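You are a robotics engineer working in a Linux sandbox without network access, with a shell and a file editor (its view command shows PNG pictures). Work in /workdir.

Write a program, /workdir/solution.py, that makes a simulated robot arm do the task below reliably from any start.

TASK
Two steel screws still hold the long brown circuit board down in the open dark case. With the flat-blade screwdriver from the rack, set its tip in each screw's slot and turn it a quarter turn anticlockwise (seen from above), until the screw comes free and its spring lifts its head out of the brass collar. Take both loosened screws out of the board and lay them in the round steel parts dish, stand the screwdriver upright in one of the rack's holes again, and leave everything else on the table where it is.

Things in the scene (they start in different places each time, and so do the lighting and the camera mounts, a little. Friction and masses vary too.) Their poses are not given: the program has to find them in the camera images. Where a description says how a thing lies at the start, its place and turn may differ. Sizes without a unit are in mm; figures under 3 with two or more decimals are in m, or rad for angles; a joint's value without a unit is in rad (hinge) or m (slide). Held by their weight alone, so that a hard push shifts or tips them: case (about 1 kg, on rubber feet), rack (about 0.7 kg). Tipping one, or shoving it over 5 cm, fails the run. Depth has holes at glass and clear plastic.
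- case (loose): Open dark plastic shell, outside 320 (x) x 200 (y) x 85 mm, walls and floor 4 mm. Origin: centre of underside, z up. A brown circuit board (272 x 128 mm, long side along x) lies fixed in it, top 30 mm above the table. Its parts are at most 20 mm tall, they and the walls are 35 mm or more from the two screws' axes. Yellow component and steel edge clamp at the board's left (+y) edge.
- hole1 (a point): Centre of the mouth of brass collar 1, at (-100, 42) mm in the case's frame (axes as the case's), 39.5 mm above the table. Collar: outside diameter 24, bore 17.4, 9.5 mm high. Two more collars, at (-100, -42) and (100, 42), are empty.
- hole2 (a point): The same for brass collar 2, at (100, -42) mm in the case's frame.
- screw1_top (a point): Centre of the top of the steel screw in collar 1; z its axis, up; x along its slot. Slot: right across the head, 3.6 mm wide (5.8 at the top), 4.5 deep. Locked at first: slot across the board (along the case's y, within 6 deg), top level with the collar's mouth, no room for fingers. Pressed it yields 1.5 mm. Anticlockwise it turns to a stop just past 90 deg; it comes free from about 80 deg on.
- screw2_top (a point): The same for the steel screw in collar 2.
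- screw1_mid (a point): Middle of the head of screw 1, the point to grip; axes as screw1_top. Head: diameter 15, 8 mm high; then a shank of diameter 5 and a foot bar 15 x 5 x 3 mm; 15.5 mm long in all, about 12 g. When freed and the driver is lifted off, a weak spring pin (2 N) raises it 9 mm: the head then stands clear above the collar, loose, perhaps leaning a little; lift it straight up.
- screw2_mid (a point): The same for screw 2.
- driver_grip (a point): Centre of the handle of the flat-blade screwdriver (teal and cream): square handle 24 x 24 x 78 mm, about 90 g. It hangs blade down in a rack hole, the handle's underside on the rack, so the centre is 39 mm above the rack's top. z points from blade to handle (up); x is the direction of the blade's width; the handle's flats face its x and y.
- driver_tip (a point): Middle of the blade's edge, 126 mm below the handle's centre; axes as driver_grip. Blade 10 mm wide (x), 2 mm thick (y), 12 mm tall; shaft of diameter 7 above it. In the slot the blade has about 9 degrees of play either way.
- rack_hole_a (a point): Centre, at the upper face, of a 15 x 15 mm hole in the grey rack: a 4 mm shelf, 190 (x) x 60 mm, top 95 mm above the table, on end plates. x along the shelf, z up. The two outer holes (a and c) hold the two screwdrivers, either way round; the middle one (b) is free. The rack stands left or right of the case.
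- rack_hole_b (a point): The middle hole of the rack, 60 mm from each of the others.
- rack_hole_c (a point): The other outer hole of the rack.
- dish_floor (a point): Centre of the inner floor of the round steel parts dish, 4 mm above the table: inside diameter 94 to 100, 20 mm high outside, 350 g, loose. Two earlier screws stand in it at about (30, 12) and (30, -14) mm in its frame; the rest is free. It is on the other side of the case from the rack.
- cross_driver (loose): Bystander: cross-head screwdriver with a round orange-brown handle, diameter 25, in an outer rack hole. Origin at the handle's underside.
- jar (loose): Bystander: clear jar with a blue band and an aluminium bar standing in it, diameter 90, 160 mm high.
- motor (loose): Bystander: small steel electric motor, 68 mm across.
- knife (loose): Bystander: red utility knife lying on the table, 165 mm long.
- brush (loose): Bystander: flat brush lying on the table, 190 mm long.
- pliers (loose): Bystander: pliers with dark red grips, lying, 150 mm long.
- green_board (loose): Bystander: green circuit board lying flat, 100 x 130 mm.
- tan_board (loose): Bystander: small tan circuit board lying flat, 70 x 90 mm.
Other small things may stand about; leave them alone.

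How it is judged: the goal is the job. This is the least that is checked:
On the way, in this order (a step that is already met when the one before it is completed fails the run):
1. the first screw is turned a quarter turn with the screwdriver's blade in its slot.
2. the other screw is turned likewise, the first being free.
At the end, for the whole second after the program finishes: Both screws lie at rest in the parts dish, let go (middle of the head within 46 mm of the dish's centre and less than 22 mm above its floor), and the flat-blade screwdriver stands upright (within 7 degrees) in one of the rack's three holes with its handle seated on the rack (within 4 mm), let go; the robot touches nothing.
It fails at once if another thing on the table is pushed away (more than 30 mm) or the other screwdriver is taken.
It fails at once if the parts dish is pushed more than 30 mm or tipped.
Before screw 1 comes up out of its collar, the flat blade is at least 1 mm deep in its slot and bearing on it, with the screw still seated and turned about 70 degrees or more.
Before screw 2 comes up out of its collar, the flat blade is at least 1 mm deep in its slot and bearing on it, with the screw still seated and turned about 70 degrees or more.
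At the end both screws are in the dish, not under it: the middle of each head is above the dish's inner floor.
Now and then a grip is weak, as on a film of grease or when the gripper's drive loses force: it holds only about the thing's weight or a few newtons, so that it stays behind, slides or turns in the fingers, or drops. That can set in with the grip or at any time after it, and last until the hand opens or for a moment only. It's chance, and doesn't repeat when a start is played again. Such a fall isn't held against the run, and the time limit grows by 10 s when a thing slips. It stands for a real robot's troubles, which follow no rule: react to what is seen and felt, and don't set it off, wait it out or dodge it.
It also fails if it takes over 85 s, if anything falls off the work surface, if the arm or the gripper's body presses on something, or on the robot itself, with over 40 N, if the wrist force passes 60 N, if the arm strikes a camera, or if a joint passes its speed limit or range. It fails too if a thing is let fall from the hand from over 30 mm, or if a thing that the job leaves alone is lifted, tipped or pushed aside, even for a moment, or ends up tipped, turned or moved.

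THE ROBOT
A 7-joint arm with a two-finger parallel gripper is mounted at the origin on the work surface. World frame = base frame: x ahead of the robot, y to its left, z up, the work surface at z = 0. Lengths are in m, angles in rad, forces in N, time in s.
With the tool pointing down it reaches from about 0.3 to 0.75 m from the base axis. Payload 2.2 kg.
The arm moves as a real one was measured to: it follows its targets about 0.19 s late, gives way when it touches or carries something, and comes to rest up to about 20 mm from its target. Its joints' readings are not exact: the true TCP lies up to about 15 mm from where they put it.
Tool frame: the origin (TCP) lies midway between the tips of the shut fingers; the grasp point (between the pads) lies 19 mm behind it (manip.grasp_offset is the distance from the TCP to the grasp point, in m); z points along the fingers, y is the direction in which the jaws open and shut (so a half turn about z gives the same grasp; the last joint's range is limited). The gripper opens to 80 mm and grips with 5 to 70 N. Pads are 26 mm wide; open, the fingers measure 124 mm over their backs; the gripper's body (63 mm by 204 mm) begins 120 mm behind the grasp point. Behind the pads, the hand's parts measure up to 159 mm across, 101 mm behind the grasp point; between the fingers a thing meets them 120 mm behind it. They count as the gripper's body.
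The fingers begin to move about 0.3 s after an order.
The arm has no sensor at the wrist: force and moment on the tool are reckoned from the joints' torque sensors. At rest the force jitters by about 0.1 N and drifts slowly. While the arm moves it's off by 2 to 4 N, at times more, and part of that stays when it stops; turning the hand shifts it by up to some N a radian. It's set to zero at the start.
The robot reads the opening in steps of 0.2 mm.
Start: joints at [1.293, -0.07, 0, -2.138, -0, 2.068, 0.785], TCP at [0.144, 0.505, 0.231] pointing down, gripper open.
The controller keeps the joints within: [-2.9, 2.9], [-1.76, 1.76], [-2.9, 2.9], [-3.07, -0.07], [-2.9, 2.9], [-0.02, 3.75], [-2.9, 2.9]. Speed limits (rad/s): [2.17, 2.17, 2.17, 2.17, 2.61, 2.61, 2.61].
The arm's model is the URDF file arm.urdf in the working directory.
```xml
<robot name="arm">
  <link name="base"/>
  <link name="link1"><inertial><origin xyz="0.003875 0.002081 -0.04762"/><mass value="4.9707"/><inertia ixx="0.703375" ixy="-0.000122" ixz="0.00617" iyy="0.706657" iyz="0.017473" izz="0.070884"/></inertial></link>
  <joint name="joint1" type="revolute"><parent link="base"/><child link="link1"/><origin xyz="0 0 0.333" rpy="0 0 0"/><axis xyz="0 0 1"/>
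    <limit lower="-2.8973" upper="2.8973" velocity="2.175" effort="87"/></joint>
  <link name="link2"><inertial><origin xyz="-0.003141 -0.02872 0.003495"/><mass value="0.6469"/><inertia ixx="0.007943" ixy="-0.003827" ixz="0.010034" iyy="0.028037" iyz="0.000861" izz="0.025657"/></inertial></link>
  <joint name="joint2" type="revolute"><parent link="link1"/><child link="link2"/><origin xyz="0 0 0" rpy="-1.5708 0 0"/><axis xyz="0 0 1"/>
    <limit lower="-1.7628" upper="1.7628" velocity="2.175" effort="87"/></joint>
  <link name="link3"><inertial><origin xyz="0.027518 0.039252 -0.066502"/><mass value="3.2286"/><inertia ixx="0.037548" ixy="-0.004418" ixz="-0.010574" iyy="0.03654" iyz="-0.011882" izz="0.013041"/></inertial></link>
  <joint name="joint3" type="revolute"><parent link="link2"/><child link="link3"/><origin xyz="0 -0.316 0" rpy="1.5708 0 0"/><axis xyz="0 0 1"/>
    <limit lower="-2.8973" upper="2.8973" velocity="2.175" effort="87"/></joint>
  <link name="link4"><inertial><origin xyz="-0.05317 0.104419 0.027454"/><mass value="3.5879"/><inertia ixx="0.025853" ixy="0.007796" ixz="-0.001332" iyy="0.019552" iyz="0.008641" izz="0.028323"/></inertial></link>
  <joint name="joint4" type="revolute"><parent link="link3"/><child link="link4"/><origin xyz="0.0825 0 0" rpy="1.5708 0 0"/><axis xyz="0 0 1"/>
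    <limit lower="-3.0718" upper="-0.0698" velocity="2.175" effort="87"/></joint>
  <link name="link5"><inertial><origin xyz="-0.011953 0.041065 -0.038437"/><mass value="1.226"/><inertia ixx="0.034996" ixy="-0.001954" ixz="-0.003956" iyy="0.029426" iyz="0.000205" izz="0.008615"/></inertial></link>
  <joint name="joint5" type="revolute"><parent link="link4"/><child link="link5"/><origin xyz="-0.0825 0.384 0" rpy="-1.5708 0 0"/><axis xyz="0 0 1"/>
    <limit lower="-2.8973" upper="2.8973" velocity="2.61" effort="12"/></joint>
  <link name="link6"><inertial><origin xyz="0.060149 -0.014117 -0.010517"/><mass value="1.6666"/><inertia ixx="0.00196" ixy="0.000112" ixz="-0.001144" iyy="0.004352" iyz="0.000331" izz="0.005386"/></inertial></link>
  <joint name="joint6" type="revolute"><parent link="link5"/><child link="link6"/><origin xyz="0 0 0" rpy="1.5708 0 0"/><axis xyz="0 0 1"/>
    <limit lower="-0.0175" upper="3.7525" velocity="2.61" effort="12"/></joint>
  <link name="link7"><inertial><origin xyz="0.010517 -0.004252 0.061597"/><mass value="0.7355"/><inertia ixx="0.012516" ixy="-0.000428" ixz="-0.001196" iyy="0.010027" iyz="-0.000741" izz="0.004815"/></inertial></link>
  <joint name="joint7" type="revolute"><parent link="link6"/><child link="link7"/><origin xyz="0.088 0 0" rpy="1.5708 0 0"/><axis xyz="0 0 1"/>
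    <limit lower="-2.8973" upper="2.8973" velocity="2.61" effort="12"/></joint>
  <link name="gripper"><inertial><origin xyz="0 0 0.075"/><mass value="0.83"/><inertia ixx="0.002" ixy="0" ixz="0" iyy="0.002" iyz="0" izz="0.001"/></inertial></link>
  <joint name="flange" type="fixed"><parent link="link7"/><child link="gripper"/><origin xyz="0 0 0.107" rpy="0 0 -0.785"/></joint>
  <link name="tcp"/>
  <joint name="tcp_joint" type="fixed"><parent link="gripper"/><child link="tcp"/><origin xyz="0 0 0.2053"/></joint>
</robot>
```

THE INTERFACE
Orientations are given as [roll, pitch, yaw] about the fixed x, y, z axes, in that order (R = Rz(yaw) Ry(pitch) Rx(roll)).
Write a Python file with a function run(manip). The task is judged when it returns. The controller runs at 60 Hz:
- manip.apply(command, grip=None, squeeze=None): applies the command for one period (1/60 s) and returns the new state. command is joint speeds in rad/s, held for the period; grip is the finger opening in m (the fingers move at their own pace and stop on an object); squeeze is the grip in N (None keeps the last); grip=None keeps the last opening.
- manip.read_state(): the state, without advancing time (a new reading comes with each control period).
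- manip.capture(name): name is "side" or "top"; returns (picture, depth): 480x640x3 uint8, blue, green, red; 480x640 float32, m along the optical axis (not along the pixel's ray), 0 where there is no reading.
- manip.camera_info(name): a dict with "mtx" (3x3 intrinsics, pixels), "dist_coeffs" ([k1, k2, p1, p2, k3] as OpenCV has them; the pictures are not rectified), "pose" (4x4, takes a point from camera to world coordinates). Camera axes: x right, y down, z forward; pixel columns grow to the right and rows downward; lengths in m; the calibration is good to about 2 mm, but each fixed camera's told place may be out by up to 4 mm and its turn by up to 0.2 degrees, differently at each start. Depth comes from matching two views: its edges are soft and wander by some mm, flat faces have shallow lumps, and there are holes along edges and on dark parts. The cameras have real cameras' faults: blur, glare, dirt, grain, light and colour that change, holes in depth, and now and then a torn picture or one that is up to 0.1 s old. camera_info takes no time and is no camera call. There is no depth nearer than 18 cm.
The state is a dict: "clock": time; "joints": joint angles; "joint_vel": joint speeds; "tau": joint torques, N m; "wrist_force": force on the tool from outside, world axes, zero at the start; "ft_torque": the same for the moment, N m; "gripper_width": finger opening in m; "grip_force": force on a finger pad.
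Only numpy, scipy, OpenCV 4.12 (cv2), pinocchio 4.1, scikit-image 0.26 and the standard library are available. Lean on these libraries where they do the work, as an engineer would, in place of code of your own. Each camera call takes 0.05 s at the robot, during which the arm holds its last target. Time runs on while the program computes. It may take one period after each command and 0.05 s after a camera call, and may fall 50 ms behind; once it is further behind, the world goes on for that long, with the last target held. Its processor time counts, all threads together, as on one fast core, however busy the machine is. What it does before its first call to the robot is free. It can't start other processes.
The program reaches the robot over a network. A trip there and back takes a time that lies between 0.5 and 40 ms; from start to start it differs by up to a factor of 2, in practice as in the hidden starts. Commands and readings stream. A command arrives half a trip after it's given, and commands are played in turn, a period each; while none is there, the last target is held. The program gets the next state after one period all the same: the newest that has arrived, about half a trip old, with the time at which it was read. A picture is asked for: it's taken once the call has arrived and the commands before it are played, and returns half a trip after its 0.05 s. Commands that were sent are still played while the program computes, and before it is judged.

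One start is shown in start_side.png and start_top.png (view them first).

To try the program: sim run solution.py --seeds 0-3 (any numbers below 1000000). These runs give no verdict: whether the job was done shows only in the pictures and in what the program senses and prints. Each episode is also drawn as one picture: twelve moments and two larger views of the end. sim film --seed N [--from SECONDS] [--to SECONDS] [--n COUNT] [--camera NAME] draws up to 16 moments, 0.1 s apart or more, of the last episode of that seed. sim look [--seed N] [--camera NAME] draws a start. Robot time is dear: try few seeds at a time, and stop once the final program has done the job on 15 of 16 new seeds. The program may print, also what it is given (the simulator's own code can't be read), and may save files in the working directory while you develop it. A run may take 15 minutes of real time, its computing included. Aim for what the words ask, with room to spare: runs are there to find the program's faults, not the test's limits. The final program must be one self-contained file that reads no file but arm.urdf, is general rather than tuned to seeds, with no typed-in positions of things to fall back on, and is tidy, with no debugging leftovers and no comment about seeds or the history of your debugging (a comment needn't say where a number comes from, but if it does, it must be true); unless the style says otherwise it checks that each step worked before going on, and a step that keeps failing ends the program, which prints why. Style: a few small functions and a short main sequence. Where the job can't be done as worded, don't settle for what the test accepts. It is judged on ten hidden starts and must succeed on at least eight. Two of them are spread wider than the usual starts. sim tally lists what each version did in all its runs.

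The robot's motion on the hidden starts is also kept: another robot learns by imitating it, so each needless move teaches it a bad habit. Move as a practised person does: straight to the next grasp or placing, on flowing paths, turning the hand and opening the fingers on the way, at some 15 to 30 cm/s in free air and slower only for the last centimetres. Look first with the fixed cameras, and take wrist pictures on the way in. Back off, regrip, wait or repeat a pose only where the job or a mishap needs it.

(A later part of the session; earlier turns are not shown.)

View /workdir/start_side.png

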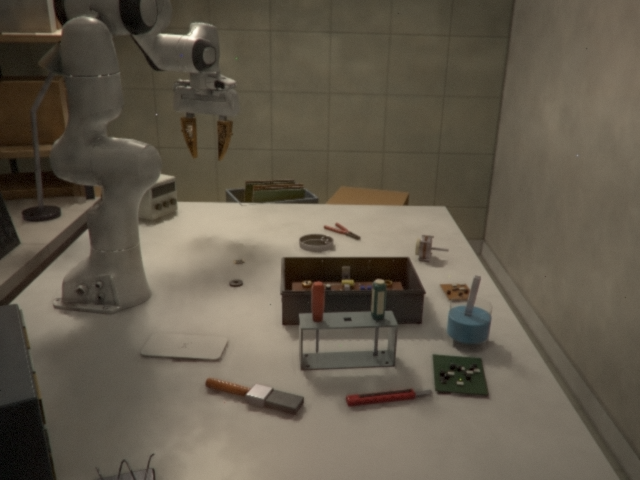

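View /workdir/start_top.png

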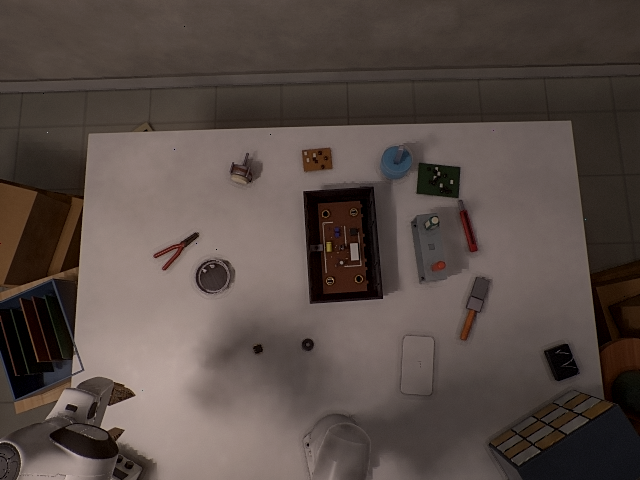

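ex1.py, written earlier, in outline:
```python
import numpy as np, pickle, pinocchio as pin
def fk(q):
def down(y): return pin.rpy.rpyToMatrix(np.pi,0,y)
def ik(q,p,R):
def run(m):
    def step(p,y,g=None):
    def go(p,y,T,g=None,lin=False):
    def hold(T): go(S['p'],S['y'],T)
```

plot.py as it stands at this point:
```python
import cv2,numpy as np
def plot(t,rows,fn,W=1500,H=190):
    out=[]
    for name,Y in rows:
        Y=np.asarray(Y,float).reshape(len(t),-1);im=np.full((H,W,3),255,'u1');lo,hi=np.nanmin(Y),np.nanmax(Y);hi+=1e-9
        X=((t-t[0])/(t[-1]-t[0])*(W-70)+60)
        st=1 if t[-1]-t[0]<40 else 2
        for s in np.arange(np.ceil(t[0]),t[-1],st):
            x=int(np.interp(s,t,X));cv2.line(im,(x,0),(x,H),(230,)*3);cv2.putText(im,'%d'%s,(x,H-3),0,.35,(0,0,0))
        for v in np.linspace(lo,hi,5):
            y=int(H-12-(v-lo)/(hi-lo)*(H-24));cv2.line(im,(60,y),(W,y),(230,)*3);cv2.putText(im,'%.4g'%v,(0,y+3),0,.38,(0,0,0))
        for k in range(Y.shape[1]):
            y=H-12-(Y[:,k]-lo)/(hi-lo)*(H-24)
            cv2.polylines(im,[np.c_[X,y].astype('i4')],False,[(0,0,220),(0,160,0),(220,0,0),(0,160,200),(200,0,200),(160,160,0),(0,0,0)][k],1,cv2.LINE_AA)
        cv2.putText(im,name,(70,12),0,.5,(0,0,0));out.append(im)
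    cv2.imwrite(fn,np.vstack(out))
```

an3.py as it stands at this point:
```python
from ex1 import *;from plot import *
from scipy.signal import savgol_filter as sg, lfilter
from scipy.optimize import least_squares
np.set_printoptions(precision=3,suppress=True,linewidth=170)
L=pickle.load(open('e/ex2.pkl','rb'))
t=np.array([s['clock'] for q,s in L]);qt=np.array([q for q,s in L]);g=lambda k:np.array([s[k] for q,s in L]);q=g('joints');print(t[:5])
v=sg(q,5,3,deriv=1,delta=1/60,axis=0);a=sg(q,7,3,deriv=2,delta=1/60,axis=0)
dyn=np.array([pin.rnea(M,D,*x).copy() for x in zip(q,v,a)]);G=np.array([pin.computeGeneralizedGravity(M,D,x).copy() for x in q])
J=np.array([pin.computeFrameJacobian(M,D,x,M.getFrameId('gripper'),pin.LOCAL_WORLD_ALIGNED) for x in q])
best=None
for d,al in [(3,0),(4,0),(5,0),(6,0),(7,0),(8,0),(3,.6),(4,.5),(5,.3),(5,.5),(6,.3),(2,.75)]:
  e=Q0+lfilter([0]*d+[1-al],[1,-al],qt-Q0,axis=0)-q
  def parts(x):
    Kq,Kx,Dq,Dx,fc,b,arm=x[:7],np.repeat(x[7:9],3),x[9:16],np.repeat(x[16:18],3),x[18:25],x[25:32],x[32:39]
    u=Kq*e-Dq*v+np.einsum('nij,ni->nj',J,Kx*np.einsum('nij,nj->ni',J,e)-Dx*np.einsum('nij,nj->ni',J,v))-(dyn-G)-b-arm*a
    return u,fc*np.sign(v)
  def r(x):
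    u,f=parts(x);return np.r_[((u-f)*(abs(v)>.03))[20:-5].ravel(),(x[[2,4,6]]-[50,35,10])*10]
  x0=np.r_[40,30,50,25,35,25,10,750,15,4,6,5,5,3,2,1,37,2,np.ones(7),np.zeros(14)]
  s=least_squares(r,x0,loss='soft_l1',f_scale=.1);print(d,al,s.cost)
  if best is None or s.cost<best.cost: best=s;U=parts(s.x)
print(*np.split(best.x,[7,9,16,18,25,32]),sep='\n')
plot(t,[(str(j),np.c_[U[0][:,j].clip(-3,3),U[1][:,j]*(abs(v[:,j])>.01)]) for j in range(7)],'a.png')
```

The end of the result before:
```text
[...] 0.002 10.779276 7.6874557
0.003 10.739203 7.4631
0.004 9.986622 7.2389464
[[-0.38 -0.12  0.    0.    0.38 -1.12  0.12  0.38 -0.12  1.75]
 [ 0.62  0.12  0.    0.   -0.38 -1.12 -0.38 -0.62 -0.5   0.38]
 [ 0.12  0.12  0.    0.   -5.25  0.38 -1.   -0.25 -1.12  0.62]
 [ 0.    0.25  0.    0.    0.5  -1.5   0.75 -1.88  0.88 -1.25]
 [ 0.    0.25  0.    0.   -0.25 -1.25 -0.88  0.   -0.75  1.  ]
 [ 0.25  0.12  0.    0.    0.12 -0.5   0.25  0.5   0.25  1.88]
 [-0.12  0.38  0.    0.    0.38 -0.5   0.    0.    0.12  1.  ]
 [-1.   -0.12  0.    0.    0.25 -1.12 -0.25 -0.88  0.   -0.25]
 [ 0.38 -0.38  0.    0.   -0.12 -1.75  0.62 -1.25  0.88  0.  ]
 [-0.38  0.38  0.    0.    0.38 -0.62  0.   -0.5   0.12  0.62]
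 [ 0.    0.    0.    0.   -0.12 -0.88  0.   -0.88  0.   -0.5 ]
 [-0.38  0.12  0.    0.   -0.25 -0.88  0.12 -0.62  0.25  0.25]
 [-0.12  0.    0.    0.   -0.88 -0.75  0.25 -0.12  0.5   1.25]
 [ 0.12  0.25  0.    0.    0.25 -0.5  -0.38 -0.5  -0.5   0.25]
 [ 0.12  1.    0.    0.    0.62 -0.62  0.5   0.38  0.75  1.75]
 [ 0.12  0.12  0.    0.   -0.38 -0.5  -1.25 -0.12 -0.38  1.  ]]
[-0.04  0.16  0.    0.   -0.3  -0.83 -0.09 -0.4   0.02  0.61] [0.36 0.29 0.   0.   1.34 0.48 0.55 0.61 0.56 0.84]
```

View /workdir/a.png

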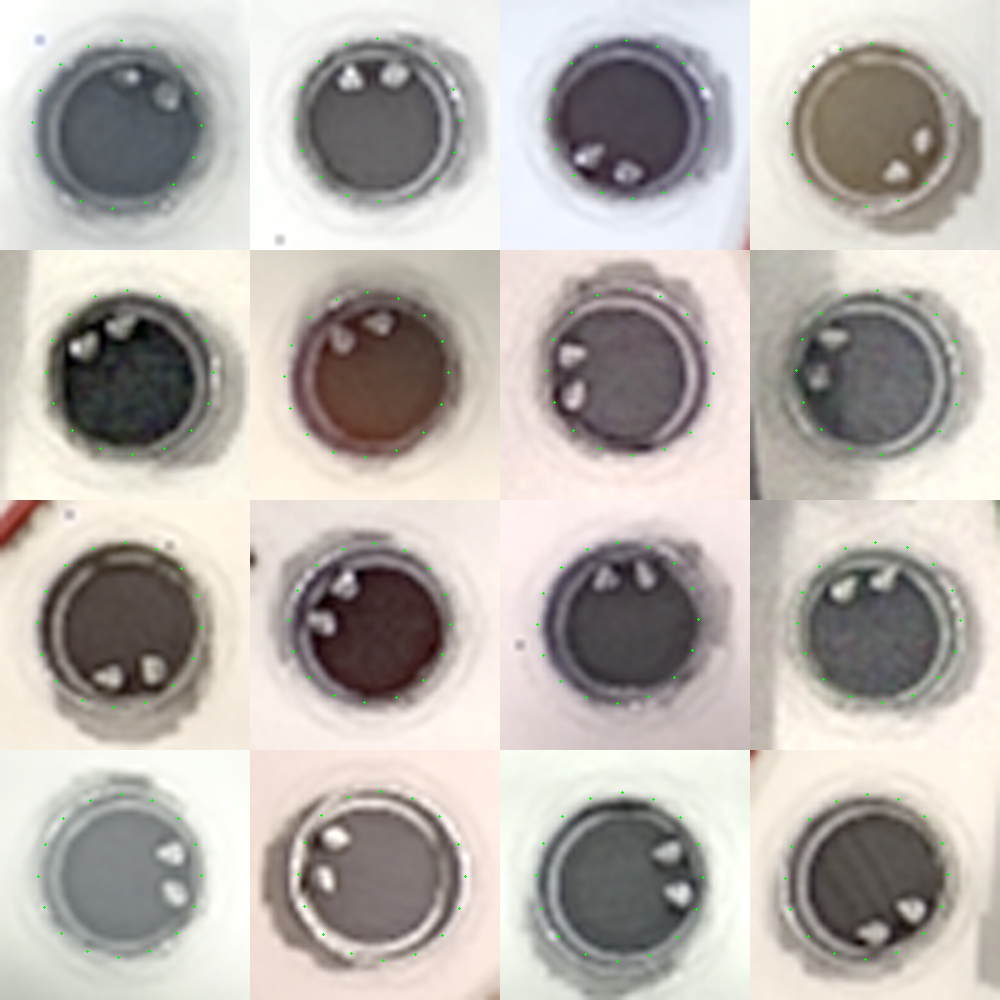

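```bash
cd /workdir; cat > an6.py <<'E'
from ex1 import *
from scipy.signal import savgol_filter as sg
np.set_printoptions(precision=3,suppress=True,linewidth=170)
for d in(4,4.15,4.3):
 A=[];B=[]
 for L in (pickle.load(open('e/ex2.pkl','rb')),pickle.load(open('e/ex1.pkl','rb'))[0]):
  t=np.array([s['clock'] for q,s in L]);qt=np.array([q for q,s in L]);q=np.array([s['joints'] for q,s in L]);ok=(t>.3)&(t<min(t[-8],24.3))
  v=sg(q,5,3,deriv=1,delta=1/60,axis=0);a=sg(q,7,3,deriv=2,delta=1/60,axis=0);n=np.arange(len(t))
  dyn=np.array([pin.rnea(M,D,*x).copy() for x in zip(q,v,a)]);G=np.array([pin.computeGeneralizedGravity(M,D,x).copy() for x in q])
  J=np.array([pin.computeFrameJacobian(M,D,x,M.getFrameId('gripper'),pin.LOCAL_WORLD_ALIGNED) for x in q])
  e=np.array([np.interp(n-d,n,c) for c in qt.T]).T-q
  u=np.array([40,30,50,25,35,25,10])*e+np.einsum('nij,ni->nj',J,np.repeat([400,15],3)*np.einsum('nij,nj->ni',J,e)-np.repeat([37,2],3)*np.einsum('nij,nj->ni',J,v))-(dyn-G)
  for j in range(7):
    k=ok&(abs(v[:,j])>.03);X=np.zeros((k.sum(),30));X[:,j]=np.sign(v[k,j]);X[:,7+j]=v[k,j];X[:,14+j]=1;X[:,21+j]=a[k,j];X[:,28]=J[k,2,j];X[:,29]=G[k,j];A.append(X);B.append(u[k,j])
 A=np.vstack(A);B=np.concatenate(B)
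 for c in(29,30):
  x=np.linalg.lstsq(A[:,:c],B)[0];print(d,np.std(A[:,:c]@x-B),*np.split(x,[7,14,21,28]))
E
python an6.py
cat > p_arm.py <<'E'

# ---------------------------------------------------------------- the arm

MODEL = pin.buildModelFromUrdf("arm.urdf")
MODEL.gravity.setZero()
DATA = MODEL.createData()
TCP, FLANGE = MODEL.getFrameId("tcp"), MODEL.getFrameId("gripper")
START = np.array([1.293, -0.07, 0.0, -2.138, 0.0, 2.068, 0.785])
RATE, DELAY = 60, 4
# The arm's springs, dampers, friction and sag, identified from recorded motion.
JOINT_SPRING, HAND_SPRING = np.diag([40, 30, 50, 25, 35, 25, 10]), np.diag([400] * 3 + [15] * 3)
JOINT_DAMPER, HAND_DAMPER = np.diag([5.2, 6.5, 6.0, 5.5, 3.0, 2.3, 1.1]), np.diag([37] * 3 + [2] * 3)
FRICTION = np.array([0.94, 1.19, 0.78, 0.96, 0.83, 0.71, 0.53])
SAG, EXTRA_WEIGHT = np.array([-0.26, -0.45, 0.25, -0.1, -0.03, -0.2, -0.04]), 2.8


def forward(q):
    pin.forwardKinematics(MODEL, DATA, q)
    return pin.updateFramePlacement(MODEL, DATA, TCP).copy()


def jacobian(q, frame):
    return pin.computeFrameJacobian(MODEL, DATA, q, frame, pin.LOCAL_WORLD_ALIGNED)


def inverse(q, pose, rounds=2):
    """Joints for the pose (x, y, z, yaw) with the tool pointing down and joint 3 at rest."""
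    goal, used = pin.rpy.rpyToMatrix(np.pi, 0.0, pose[3]), [0, 1, 3, 4, 5, 6]
    q = q.copy()
    for _ in range(rounds):
        now = forward(q)
        error = np.r_[pose[:3] - now.translation, pin.log3(goal @ now.rotation.T)]
        q[used] += np.clip(np.linalg.solve(jacobian(q, TCP)[:, used], error), -0.4, 0.4)
    return q


class Arm:
    """Tracks poses (x, y, z, yaw) of the TCP, as the joints' readings put it, and cancels lag and friction."""

    def __init__(self, manip):
        self.manip, self.state = manip, manip.read_state()
        self.pose = np.r_[forward(START).translation, START[0]]
        self.plan = [START] * (DELAY + 1)
        self.target = START.copy()
        self.speed, self.rub, self.trim = np.zeros((3, 7))
        self.lag = np.zeros(6)
        self.tool = np.zeros(3)
        self.opening, self.squeeze, self.load = 0.08, 20.0, 0.0

    @property
    def joints(self):
        return self.state["joints"]

    def step(self, pose, press=0.0, slack=()):
        """One period towards the pose. It presses down with `press` N and yields along the `slack` axes."""
        q = inverse(self.plan[-1], pose)
        speed = (q - self.plan[-1]) * RATE
        accel = np.clip((speed - self.speed) * RATE, -6, 6)
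        flange, tip = jacobian(q, FLANGE), jacobian(q, TCP)
        tip[:3] += pin.skew(-forward(q).rotation @ self.tool) @ tip[3:]
        spring = JOINT_SPRING + flange.T @ HAND_SPRING @ flange
        damper = JOINT_DAMPER + flange.T @ HAND_DAMPER @ flange
        error = self.plan[-1 - DELAY] - self.joints
        self.lag = tip @ error
        spread = np.linalg.pinv(tip)
        yielded = spread[:, slack] @ self.lag[list(slack)]
        error = error - yielded
        heading = speed + 5 * error - spread[:, 2] * 0.001 * press
        self.rub += 0.4 * (0.9 * FRICTION * np.tanh(heading / 0.008) - self.rub)
        self.trim = np.clip(self.trim + 2 * spring @ error / RATE, -0.6 * FRICTION, 0.6 * FRICTION)
        torque = (pin.rnea(MODEL, DATA, q, speed, accel) + damper @ speed + self.rub + self.trim + SAG
                  + 0.5 * spring @ error + flange[2] * (EXTRA_WEIGHT + self.load) - tip[2] * press)
        command = np.clip((q - yielded + np.linalg.solve(spring, torque) - self.target) * RATE, -2, 2)
        self.target += command / RATE
        self.pose, self.speed, self.plan = np.array(pose), speed, self.plan[1:] + [q]
        self.state = self.manip.apply(command, self.opening, self.squeeze)

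    def move(self, *legs, until=lambda: False, ease=0.4, **contact):
        """Flow through the legs, each (pose, m/s), rounding the corners; True if `until` cut it short."""
        path = [self.pose]
        for pose, speed in legs:
            change = pose - path[-1]
            seconds = max(np.linalg.norm(change[:3]) / speed, abs(change[3]) / 1.4)
            path += list(np.linspace(path[-1], pose, int(seconds * RATE) + 2)[1:])
        window = np.hanning(int(ease * RATE) + 2)
        padded = np.pad(path, ((len(window) - 2,) * 2, (0, 0)), "edge")
        for pose in np.transpose([np.convolve(column, window / window.sum(), "valid") for column in padded.T]):
            self.step(pose, **contact)
            if until():
                return True
        return False

    def hold(self, seconds, until=lambda: False, **contact):
        for _ in range(round(seconds * RATE)):
            self.step(self.pose, **contact)
            if until():
                return True
        return False

E
cat > sur.py <<'E'
exec(open('p_head.py').read()+open('p_arm.py').read())
from plot import plot
import time
class Sur:
    def __init__(s,d=4,fs=1.):
        s.q=START.copy();s.v=np.zeros(7);s.t=START.copy();s.Q=[START.copy()]*d;s.D=MODEL.createData();s.fs=fs;s.c=0;s.L=[];s.floor=-1;s.anch=None;s.F=np.zeros(3)
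    def read_state(s): return dict(joints=s.q.copy(),clock=s.c,wrist_force=s.F)
    def apply(s,c,g,sq):
        s.t=s.t+c/60;s.Q.append(s.t);t=s.Q.pop(0);h=1/600
        J=jacobian(s.q,FLANGE);K=JOINT_SPRING+J.T@HAND_SPRING@J;Dm=JOINT_DAMPER+J.T@HAND_DAMPER@J
        Mm=pin.crba(MODEL,s.D,s.q)+np.eye(7)*.08;Mi=np.linalg.inv(Mm+h*Dm);f=np.zeros(7)
        Jt=jacobian(s.q,TCP);Jt=Jt[:3]+pin.skew(-forward(s.q).rotation@[0,0,.115])@Jt[3:]
        for _ in range(10):
            p=forward(s.q).act(np.array([0,0,.115]));n=max(0,(s.floor-p[2])*2e4-200*(Jt@s.v)[2]) if p[2]<s.floor else 0
            if n==0 or s.anch is None: s.anch=p[:2].copy()
            ft=(s.anch-p[:2])*1e4;m=np.linalg.norm(ft)
            if m>.5*n: ft*=.5*n/m;s.anch=p[:2]+ft/1e4
            s.F=np.r_[ft,n]
            v=s.v+h*Mi@(K@(t-s.q)-Dm@s.v-pin.rnea(MODEL,s.D,s.q,s.v,0*s.v)-SAG-J[2]*(EXTRA_WEIGHT+.3)-np.array([.05,.1,-.05,-.1,.05,.05,.02])+Jt.T@s.F+f)
            for it in range(4):
                for j in range(7):
                    nf=np.clip(f[j]-v[j]/(h*Mi[j,j]),-FRICTION[j]*s.fs,FRICTION[j]*s.fs);v+=h*Mi[:,j]*(nf-f[j]);f[j]=nf
            s.v=v;s.q=s.q+h*v
        s.c+=1/60;s.L.append(np.r_[s.c,p*1e3,A.lag*1e3,c,s.F]);return s.read_state()
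for d,fs,fn in((4,1,'a.png'),(6,.85,'b.png')):
    m=Sur(d,fs);A=Arm(m);A.tool=np.array([0,0,.115]);P=lambda *a:np.array(a)
    A.move((P(.5,.3,.2,1.57),.28));A.hold(.4);A.move((P(.505,.297,.19,1.57),.05),(P(.505,.297,.125,1.57),.12));A.hold(.5)
    A.move((P(.505,.297,.26,1.57),.2),(P(.65,0,.26,0),.28),(P(.65,0,.17,0),.2));A.hold(.5);m.floor=.04
    A.move((P(.652,.004,.162,0),.04),(P(.652,.004,.14,0),.025),until=lambda:A.lag[2]<-.0015)
    A.hold(.4,press=4,slack=[2]);p=A.pose;n=len(m.L)
    for i in range(240): A.step(p+[.002*np.sin(i/60*9),.007*np.sin(i/60*2.5),0,0],press=4,slack=[2])
    L=np.array(m.L);t=L[:,0];L[:n-40,1:4]=L[n-40,1:4]
    plot(t,[('lag',L[:,4:7]),('rot',L[:,7:10]),('cmd',L[:,10:17]),('F',L[:,17:]),('p',L[:,1:4]-L[n,1:4])],fn)
E
python sur.py
```

View /workdir/a.png

View /workdir/b.png

```text
4 0.07989613217606212 [0.926 1.238 0.836 0.963 0.827 0.72  0.523] [5.765 6.527 6.432 5.796 3.247 2.471 1.221] [-0.283 -0.369  0.226 -0.264 -0.038 -0.271 -0.034] [0.2   0.184 0.209 0.162 0.059 0.054 0.052] [2.937]
4 0.07983091865440613 [0.926 1.238 0.836 0.963 0.827 0.72  0.523] [5.765 6.525 6.433 5.794 3.248 2.471 1.221] [-0.283 -0.335  0.226 -0.307 -0.036 -0.287 -0.034] [0.2   0.19  0.209 0.163 0.061 0.055 0.052] [ 3.239 -0.004]
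4.15 0.0594692132774678 [0.927 1.199 0.783 0.947 0.828 0.722 0.519] [5.382 6.495 6.141 5.67  3.131 2.379 1.167] [-0.269 -0.366  0.248 -0.263 -0.039 -0.27  -0.035] [0.139 0.143 0.16  0.133 0.047 0.046 0.046] [2.934]
4.15 0.05940428718028713 [0.927 1.199 0.783 0.948 0.827 0.722 0.519] [5.382 6.492 6.141 5.668 3.132 2.379 1.167] [-0.269 -0.337  0.248 -0.299 -0.037 -0.284 -0.035] [0.139 0.148 0.16  0.133 0.048 0.047 0.046] [ 3.194 -0.004]
4.3 0.07441363652451971 [0.927 1.161 0.731 0.932 0.829 0.723 0.516] [5.    6.462 5.849 5.543 3.015 2.286 1.113] [-0.256 -0.363  0.271 -0.261 -0.039 -0.268 -0.037] [0.079 0.101 0.112 0.103 0.034 0.038 0.04 ] [2.931]
4.3 0.07437718680814774 [0.927 1.16  0.731 0.932 0.828 0.723 0.516] [5.    6.46  5.849 5.542 3.016 2.286 1.113] [-0.256 -0.339  0.271 -0.292 -0.038 -0.28  -0.037] [0.079 0.105 0.112 0.103 0.035 0.038 0.04 ] [ 3.149 -0.003]
```

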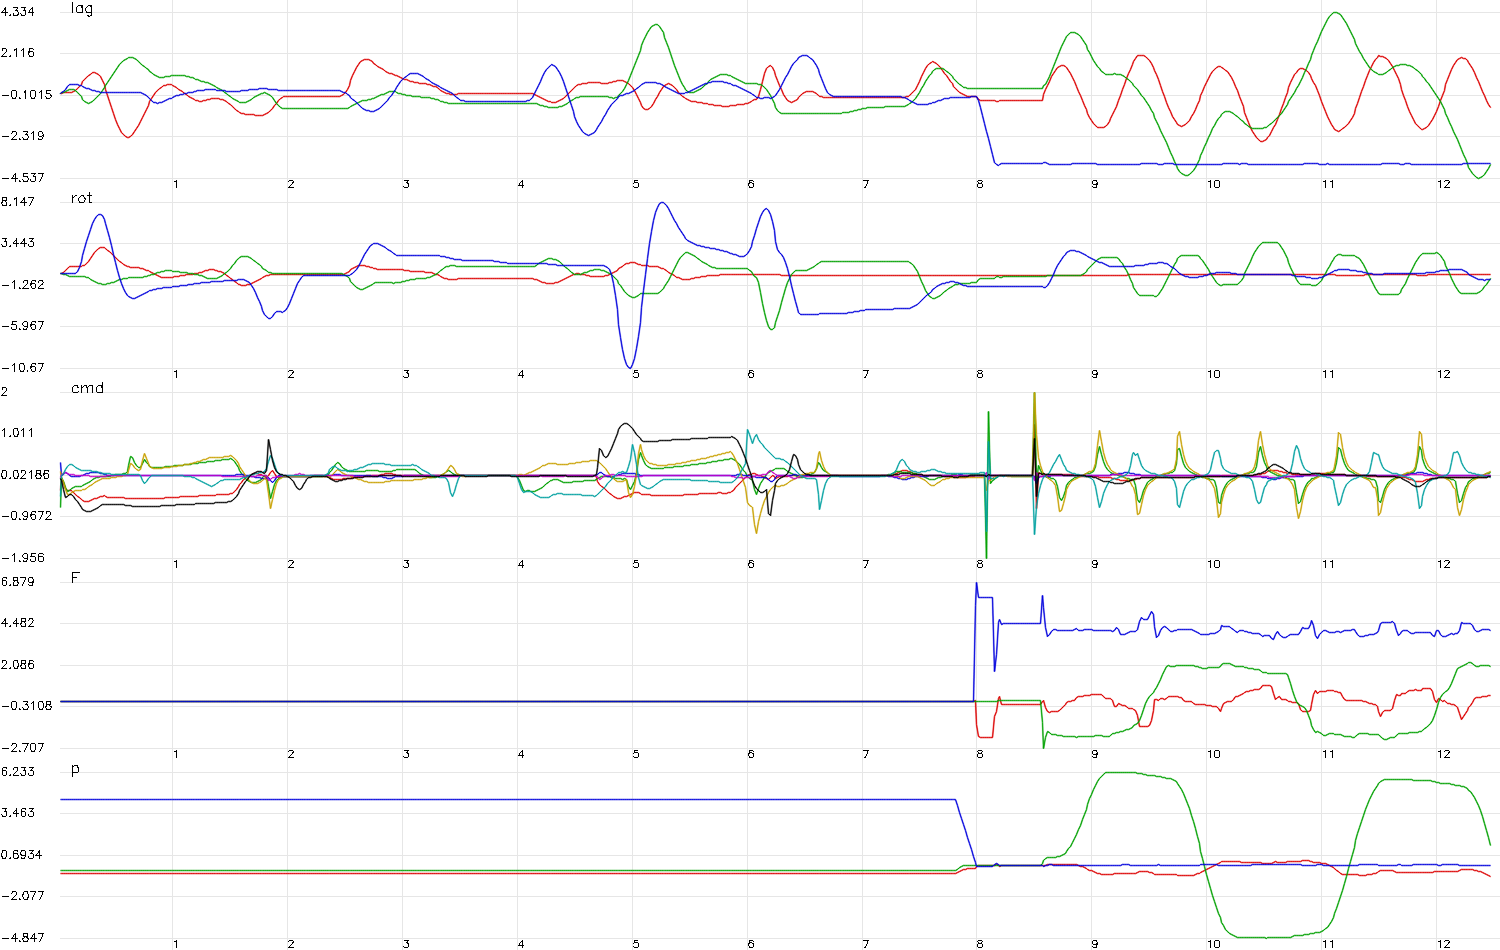

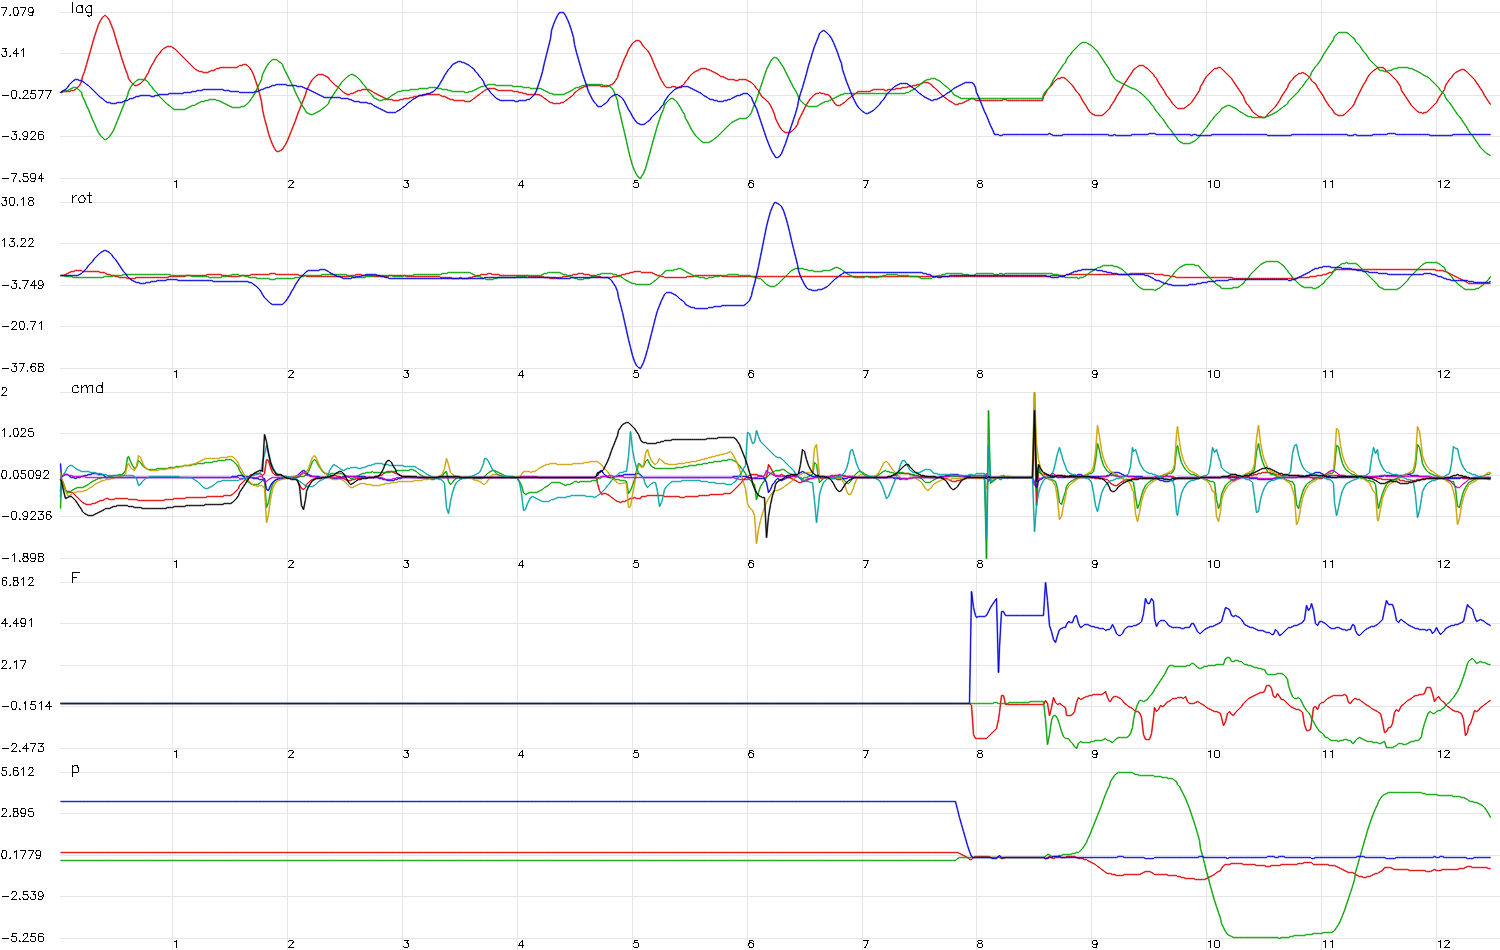

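```bash
cd /workdir; python - <<'E'
s=open('p_arm.py').read()
s=s.replace("np.diag([5.2, 6.5, 6.0, 5.5, 3.0, 2.3, 1.1])","np.diag([5.3, 6.5, 6.1, 5.6, 3.1, 2.4, 1.15])").replace("[0.94, 1.19, 0.78, 0.96, 0.83, 0.71, 0.53]","[0.93, 1.2, 0.78, 0.95, 0.83, 0.72, 0.52]").replace("[-0.26, -0.45, 0.25, -0.1, -0.03, -0.2, -0.04]), 2.8","[-0.27, -0.37, 0.25, -0.26, -0.04, -0.27, -0.035]), 2.93")
s=s.replace("speed + 5 * error","speed + 8 * error")
open('p_arm.py','w').write(s)
E
cat > p_cal.py <<'E'

# ---------------------------------------------------------------- where the hand really is

FINGER = [(0.0, 0.0), (0.003, 0.0), (0.022, -0.05), (0.033, -0.085), (0.034, -0.111), (0.0, -0.111)]
HANDLE = box(0.024, 0.024, -0.039, 0.039)
SHAFT = box(0.006, 0.006, 0.039, 0.126)
TIP = np.array([0.0, 0.0, 0.126])
OFFSETS, BASE, VIEW, HELD = slice(0, 7), slice(7, 10), slice(10, 16), slice(16, 20)


class Calibration:
    """Kalman filter of the joints' offsets, the base's and the side camera's errors against the top
    camera, and the screwdriver's seat in the hand (its centre and its lean between the pads)."""

    def __init__(self, arm, side):
        self.arm, self.side = arm, side
        self.x = np.zeros(20)
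        self.cov = np.diag([0.005] * 7 + [0.003, 0.003, 0.001] + [0.003] * 3 + [0.002] * 3 + [0.0] * 4) ** 2

    def hand(self, x, points, q=None):
        frame = forward((self.arm.joints if q is None else q) + x[OFFSETS])
        return points @ frame.rotation.T + frame.translation + x[BASE]

    def held(self, x, points):
        return points @ pin.rpy.rpyToMatrix(0.0, x[HELD][3], 0.0).T + x[HELD][:3]

    def driver(self, x, points):
        return self.hand(x, self.held(x, points))

    def pixels(self, x, points):
        return self.side.project(points + x[VIEW][:3] + np.cross(x[VIEW][3:], points - self.side.pose[:3, 3]))

    def linearise(self, model):
        now = model(self.x)
        return now, np.transpose([(model(self.x + dx) - now) / 1e-5 for dx in 1e-5 * np.eye(len(self.x))])

    def update(self, model, value, sigma):
        now, slope = self.linearise(model)
        miss = value - now
        spread = slope @ self.cov @ slope.T + np.eye(len(now)) * np.square(sigma)
        surprise = miss @ np.linalg.solve(spread, miss)
        LOG('upd', miss * (1e3 if np.max(sigma) < .05 else 1), np.sqrt(np.diag(spread)) * (1e3 if np.max(sigma) < .05 else 1), surprise)
        gain = self.cov @ slope.T @ np.linalg.inv(spread * max(1.0, surprise / 12))
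        self.x, self.cov = self.x + gain @ miss, self.cov - gain @ slope @ self.cov

    def see(self, place, shapes, covers=(), sigma=(0.35, 0.6)):
        """Find the shapes, put in the world by place(x, points), in the side picture, and learn from it."""
        def centre(x):
            return self.pixels(x, place(x, np.vstack(shapes))).mean(0)
        now, slope = self.linearise(centre)
        reach = min(9, round(2 + 2.5 * np.sqrt(np.diag(slope @ self.cov @ slope.T).max())))
        edges = outline([self.pixels(self.x, place(self.x, s)) for s in shapes], covers)
        shift, strength = match(self.side, edges, reach)
        LOG('see', reach, shift, strength, pic=(self.side, edges[0] + shift))
        self.update(centre, now + shift, sigma)

    def fingers(self):
        half = self.arm.state["gripper_width"] / 2
        return [np.array([(x, s * (half + y), z) for y, z in FINGER for x in (-0.013, 0.013)]) for s in (1, -1)]

    def see_hand(self, holding=False):
        self.side.look()
        def covers(shapes):
            return [self.pixels(self.x, self.hand(self.x, s)) for s in shapes]
        body = box(0.04, 0.19, -0.2, -0.125)
        self.see(self.hand, self.fingers(), covers(self.fingers() + [body]))
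        if holding:
            near = [min(self.fingers(), key=lambda f: self.hand(self.x, f)[:, 1].mean())]
            self.see(self.driver, [HANDLE], covers(near))
            self.see(self.driver, [SHAFT], covers(near + [self.held(self.x, HANDLE)]), (0.5, 3.0))

    def aim(self, point, yaw, tool=np.zeros(3)):
        """The pose to command so that the point `tool` of the hand really gets to `point`."""
        pose, q = np.r_[point, yaw], self.arm.joints * [1, 1, 0, 1, 1, 1, 1]
        for rounds in (8, 2, 2):
            q = inverse(q, pose, rounds)
            pose[:3] += point - self.hand(self.x, tool, q)
        return pose

E
cat > p_task.py <<'E'

# ---------------------------------------------------------------- the job

FAST, BRISK, SLOW = 0.28, 0.12, 0.03


class Job:
    def __init__(self, manip):
        self.arm = Arm(manip)
        self.top, self.side = Camera(manip, "top"), Camera(manip, "side")
        self.cal = Calibration(self.arm, self.side)

    def survey(self):
        self.top.look(3)
        self.side.look(3)
        case, self.case_yaw = find_case(self.top)
        rack, self.rack_yaw = find_rack(self.top)
        self.screws = list(COLLARS[:2] @ rot_z(self.case_yaw).T + case)
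        self.handle = find_handle(self.top, [rack + rot_z(self.rack_yaw) @ (x, 0, RACK_TOP) for x in (-0.06, 0.06)])
        self.hole = self.handle - 0.078 * UP
        self.dish = find_dish(self.top, (GRID[..., 1] - case[1]) * np.sign(case[1] - rack[1]) > 0.12)
        LOG('scene', case, self.case_yaw, rack, self.rack_yaw, self.hole, self.dish)
        self.cal.see(lambda x, p: p @ rot_z(self.case_yaw).T + case, [np.vstack([box(0.324, 0.204, 0.085, 0.085), box(0.32, 0.2, 0, 0)])], sigma=(0.3, 0.5))
        self.cal.see(lambda x, p: p @ rot_z(self.rack_yaw).T + rack, [box(0.19, 0.06, 0.091, RACK_TOP)], sigma=(0.5, 0.8))
        self.arm.hold(0.05)
        self.cal.see_hand()

    def tip(self):
        return self.cal.driver(self.cal.x, TIP)

    def aim_tip(self, point, yaw):
        self.arm.tool = self.cal.held(self.cal.x, TIP)
        return self.cal.aim(point, yaw, self.arm.tool)

    def rise(self, dz):
        return self.arm.pose + (0, 0, dz, 0)

    def grip(self, opening, squeeze, **contact):
        arm = self.arm
        arm.opening, arm.squeeze = opening, squeeze
        arm.hold(0.8, **contact)
        return arm.state["gripper_width"]

    def take_driver(self):
        arm, cal, yaw = self.arm, self.cal, self.rack_yaw + np.pi / 2
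        arm.opening = 0.045
        hover = cal.aim(self.handle + 0.025 * UP, yaw)
        arm.move((hover + (0, 0, 0.04, 0), FAST), (hover, FAST))
        arm.hold(0.1)
        cal.see_hand()
        centre = self.hole + 0.039 * UP
        arm.move((cal.aim(self.handle + 0.005 * UP, yaw), BRISK), (cal.aim(centre - 0.01 * UP, yaw), BRISK))
        LOG('width', self.grip(0.0, 60))
        cal.x[HELD] = (0, 0, -0.01, 0)
        cal.cov[HELD, HELD] = np.diag([0.01, 0.0002, 0.01, 0.02]) ** 2
        cal.update(lambda x: cal.driver(x, np.zeros(3)), centre, (0.0015, 0.0007, 0.0005))
        cal.update(lambda x: (cal.driver(x, TIP) - cal.driver(x, np.zeros(3)))[1:2], [0], 0.0007)
        arm.load = 0.9

    def loosen(self, screw, legs):
        arm, cal, yaw = self.arm, self.cal, self.case_yaw
        arm.move(*legs, (self.aim_tip(screw + 0.018 * UP, yaw), 0.2))
        arm.hold(0.1)
        cal.see_hand(holding=True)
        LOG('x', cal.x * 1e3)
        arm.move((self.aim_tip(screw + 0.005 * UP, yaw), 0.06), (self.aim_tip(screw - 0.012 * UP, yaw), 0.02), until=lambda: arm.lag[2] < -0.0015, ease=0.25)
        LOG('touch', (self.tip() - screw) * 1e3)
        arm.hold(0.4, press=5, slack=[2])
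        LOG('pressed', (self.tip() - screw) * 1e3)
        start, z0 = arm.pose, self.tip()[2]
        if z0 - screw[2] > -0.003:
          for i in range(300):
            t = i / RATE
            arm.step(start + np.r_[rot_z(yaw) @ (0.004 * np.sin(7 * t) * min(1, t), (0.004 + 0.002 * t) * np.sin(3 * t), 0), 0], press=5, slack=[2])
            if self.tip()[2] < z0 - 0.003:
                break
          arm.hold(0.3, press=5, slack=[0, 1, 2])
          LOG('searched', t, (self.tip() - screw) * 1e3)
        here = self.tip()
        arm.move(*[(self.aim_tip(here, yaw + a), 0.1) for a in np.radians([0, 30, 60, 85])], *[(self.aim_tip(here, yaw + a), 0.1) for a in np.radians(np.arange(86, 112, 1))], until=lambda: arm.lag[5] > 0.05, press=7, slack=[2])
        arm.hold(0.2, press=7, slack=[2])
        LOG('turned', np.degrees(arm.pose[3] - arm.lag[5] - yaw), (self.tip() - screw) * 1e3)
        cal.update(lambda x: cal.driver(x, TIP), screw - 0.006 * UP, (0.0015, 0.001, 0.0007))
        return [(self.aim_tip(self.tip() + 0.002 * UP, arm.pose[3] - arm.lag[5] - 0.05), SLOW), (self.aim_tip(self.tip() + 0.045 * UP, arm.pose[3] - arm.lag[5] - 0.05), BRISK)]

    def return_driver(self, legs):
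        arm, cal, yaw = self.arm, self.cal, self.rack_yaw + np.pi / 2
        arm.move(*legs, (self.aim_tip(self.tip() * (1, 1, 0) + 0.135 * UP, yaw), FAST), (self.aim_tip(self.hole + 0.04 * UP, yaw), FAST), (self.aim_tip(self.hole + 0.015 * UP, yaw), BRISK))
        arm.hold(0.1)
        cal.see_hand(holding=True)
        arm.move((self.aim_tip(self.hole + 0.004 * UP, yaw), 0.05), (self.aim_tip(self.hole - 0.012 * UP, yaw), 0.04), (self.aim_tip(self.hole - 0.08 * UP, yaw), BRISK), (self.aim_tip(self.hole - 0.095 * UP, yaw), SLOW), until=lambda: arm.lag[2] < -0.002, ease=0.25)
        LOG('racked', (self.tip() - self.hole) * 1e3)
        arm.pose = arm.pose - (0, 0, arm.lag[2], 0)
        arm.tool, arm.load = np.zeros(3), 0.0
        self.grip(0.04, 20)
        return [(self.rise(0.09), 0.2)]

    def remove(self, screw, spot, legs):
        arm, cal, yaw = self.arm, self.cal, self.case_yaw + np.pi / 2
        arm.opening = 0.034
        arm.move(*legs, (cal.aim(screw + 0.1 * UP, yaw), FAST), (cal.aim(screw + 0.025 * UP, yaw), 0.2), (cal.aim(screw + 0.002 * UP, yaw), 0.06))
        LOG('width', self.grip(0.0, 20))
        self.side.look()
        arm.move((self.rise(0.02), 0.06), (self.rise(0.09), FAST), (cal.aim(spot + 0.125 * UP, yaw), FAST), (cal.aim(spot + 0.03 * UP, yaw), 0.2), (cal.aim(spot + 0.011 * UP, yaw), 0.06))
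        LOG('width', arm.state["gripper_width"])
        self.grip(0.028, 20)
        return [(self.rise(0.125), FAST)]


def run(manip):
    job = Job(manip)
    job.survey()
    job.take_driver()
    lifted = job.rise(0.125)
    legs = [(job.rise(0.02), BRISK), (lifted, 0.2), (job.aim_tip(job.screws[0] + 0.09 * UP, job.case_yaw), FAST)]
    legs = job.loosen(job.screws[0], legs)
    legs = job.loosen(job.screws[1], legs + [(job.aim_tip(job.screws[1] + 0.04 * UP, job.case_yaw), FAST)])
    legs = job.return_driver(legs)
    for screw, dy in zip(job.screws, (0.01, -0.01)):
        legs = job.remove(screw, job.dish + (0, dy, 0), legs)
    job.arm.move((job.rise(0.06), 0.2))
    job.arm.hold(0.1)
    job.top.look()
E
cat > wrap.py <<'E'

import pickle as _pk, traceback as _tb
np.set_printoptions(precision=3, suppress=True, linewidth=200)
_R = dict(steps=[], pics=[], log=[], fits=[])
def LOG(*a, pic=None):
    t = _R['m'].read_state()['clock']
    _R['log'].append('%.2f ' % t + ' '.join(('%.3f' % x if isinstance(x, float) else str(x)) for x in a))
    if pic: _R['fits'].append((len(_R['pics']) - 1, pic[1]))
class _M:
    def __init__(s, m): s.m = m; s.grasp_offset = m.grasp_offset
    def read_state(s): return s.m.read_state()
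    def camera_info(s, n): return s.m.camera_info(n)
    def capture(s, n):
        r = s.m.capture(n); _R['pics'].append((n, r[0], r[1].astype('f2') if len(_R['pics']) < 6 else None, s.m.read_state())); return r
    def apply(s, c, g=None, q=None):
        st = s.m.apply(c, g, q); a = _R['arm']; _R['steps'].append((st, c, a.pose, a.lag, a.tool)); return st
_run, _init = run, Arm.__init__
def _i(s, m): _init(s, m); _R['arm'] = s
Arm.__init__ = _i
def run(m):
    _R['m'] = m
    try: _run(_M(m))
    except Exception: print(_tb.format_exc())
    k = '%d' % (m.camera_info('top')['pose'][0, 3] * 1e7)
    _R['info'] = {n: m.camera_info(n) for n in ('top', 'side')}; del _R['m'], _R['arm']
    print('KEY', k); print('\n'.join(l for l in _R['log'] if l.split()[1] not in ('see', 'upd', 'x', 'scene')))
    _pk.dump(_R, open('e/r%s.pkl' % k, 'wb'))
E
cat > mk.sh <<'E'
cat p_head.py p_vis.py p_arm.py p_cal.py p_task.py wrap.py > dev.py
E
cat > show.py <<'E'
import sys,pickle
exec(open('p_head.py').read()+open('p_arm.py').read())
from plot import plot
R=pickle.load(open('e/r%s.pkl'%sys.argv[1],'rb'))
S=R['steps'];g=lambda k:np.array([s[0][k] for s in S]);t=g('clock')
a,b=(float(sys.argv[2]),float(sys.argv[3])) if len(sys.argv)>2 else (0,999)
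k=(t>a)&(t<b)
print('\n'.join(l for l in R['log'] if a<float(l.split()[0])<b))
tool=S[np.flatnonzero(k)[-1]][4]
p=np.array([forward(s[0]['joints']).act(tool) for s in S])*1e3;lag=np.array([s[3] for s in S])*1e3
pr=p[k]-p[k][np.argmin(p[k][:,2])]
plot(t[k],[('p',pr.clip(-15,15) if b-a<15 else p[k]),('lag',lag[k,:3]),('rot',lag[k,3:]),('F',g('wrist_force')[k]),('Mz',g('ft_torque')[k,2]),('w,f',np.c_[g('gripper_width')*1e3,g('grip_force')][k]),('cmd',np.array([s[1] for s in S])[k])],'a.png',H=160)
O=[]
for i in sorted({i for i,_ in R['fits']})[1:]:
    P=[f for j,f in R['fits'] if j==i];al=np.vstack(P);c=np.round((al.min(0)+al.max(0))/2);sz=np.array((66,130));Z=4
    im=cv2.getRectSubPix(R['pics'][i][1],(66,130),tuple(map(float,c))).astype('f4');im=cv2.resize((255*(im/np.percentile(im,98)).clip(0,1)**.7).astype('u1'),None,fx=Z,fy=Z,interpolation=cv2.INTER_CUBIC);raw=im.copy()
    for f,col in zip(P,[(0,255,0),(255,0,255),(0,0,255)]*3):
        for u in (f-c+sz/2)*Z: cv2.circle(im,(int(u[0]),int(u[1])),1,col,-1)
    O.append(np.vstack([raw,im]))
cv2.imwrite('b.png',np.hstack(O))
E
sh mk.sh; sim run dev.py --seeds 0
```

```text
seed 0: ran (40.05 s, 0.34 s of it while the program computed)
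  peaks (forces smoothed over 0.04 s; joint_speed as a share of its limit): {'wrist_N': 16.71, 'joint_speed': 0.56}
  printed:
    KEY 3585895
    4.35 width 0.024
    7.37 touch [-2.139  2.656 18.614]
    7.77 pressed [-5.567  1.035  2.938]
    9.40 searched 1.317 [ 0.238 -4.165 -4.123]
    11.70 turned 111.184 [ 0.934 -3.436 -4.28 ]
    14.48 touch [-1.75   1.487 14.177]
    14.88 pressed [-2.337  0.831  0.304]
    16.37 searched 1.167 [ 1.872 -0.173 -3.912]
    18.62 turned 111.160 [ 2.16   0.068 -4.144]
    23.02 racked [  1.011   0.474 -85.607]
    26.95 width 0.000
    30.17 width 0.000
    34.23 width 0.000
    37.02 width 0.000
seed 0 drawn, picture: /workdir/pics/film_19_0.png
1 run
```

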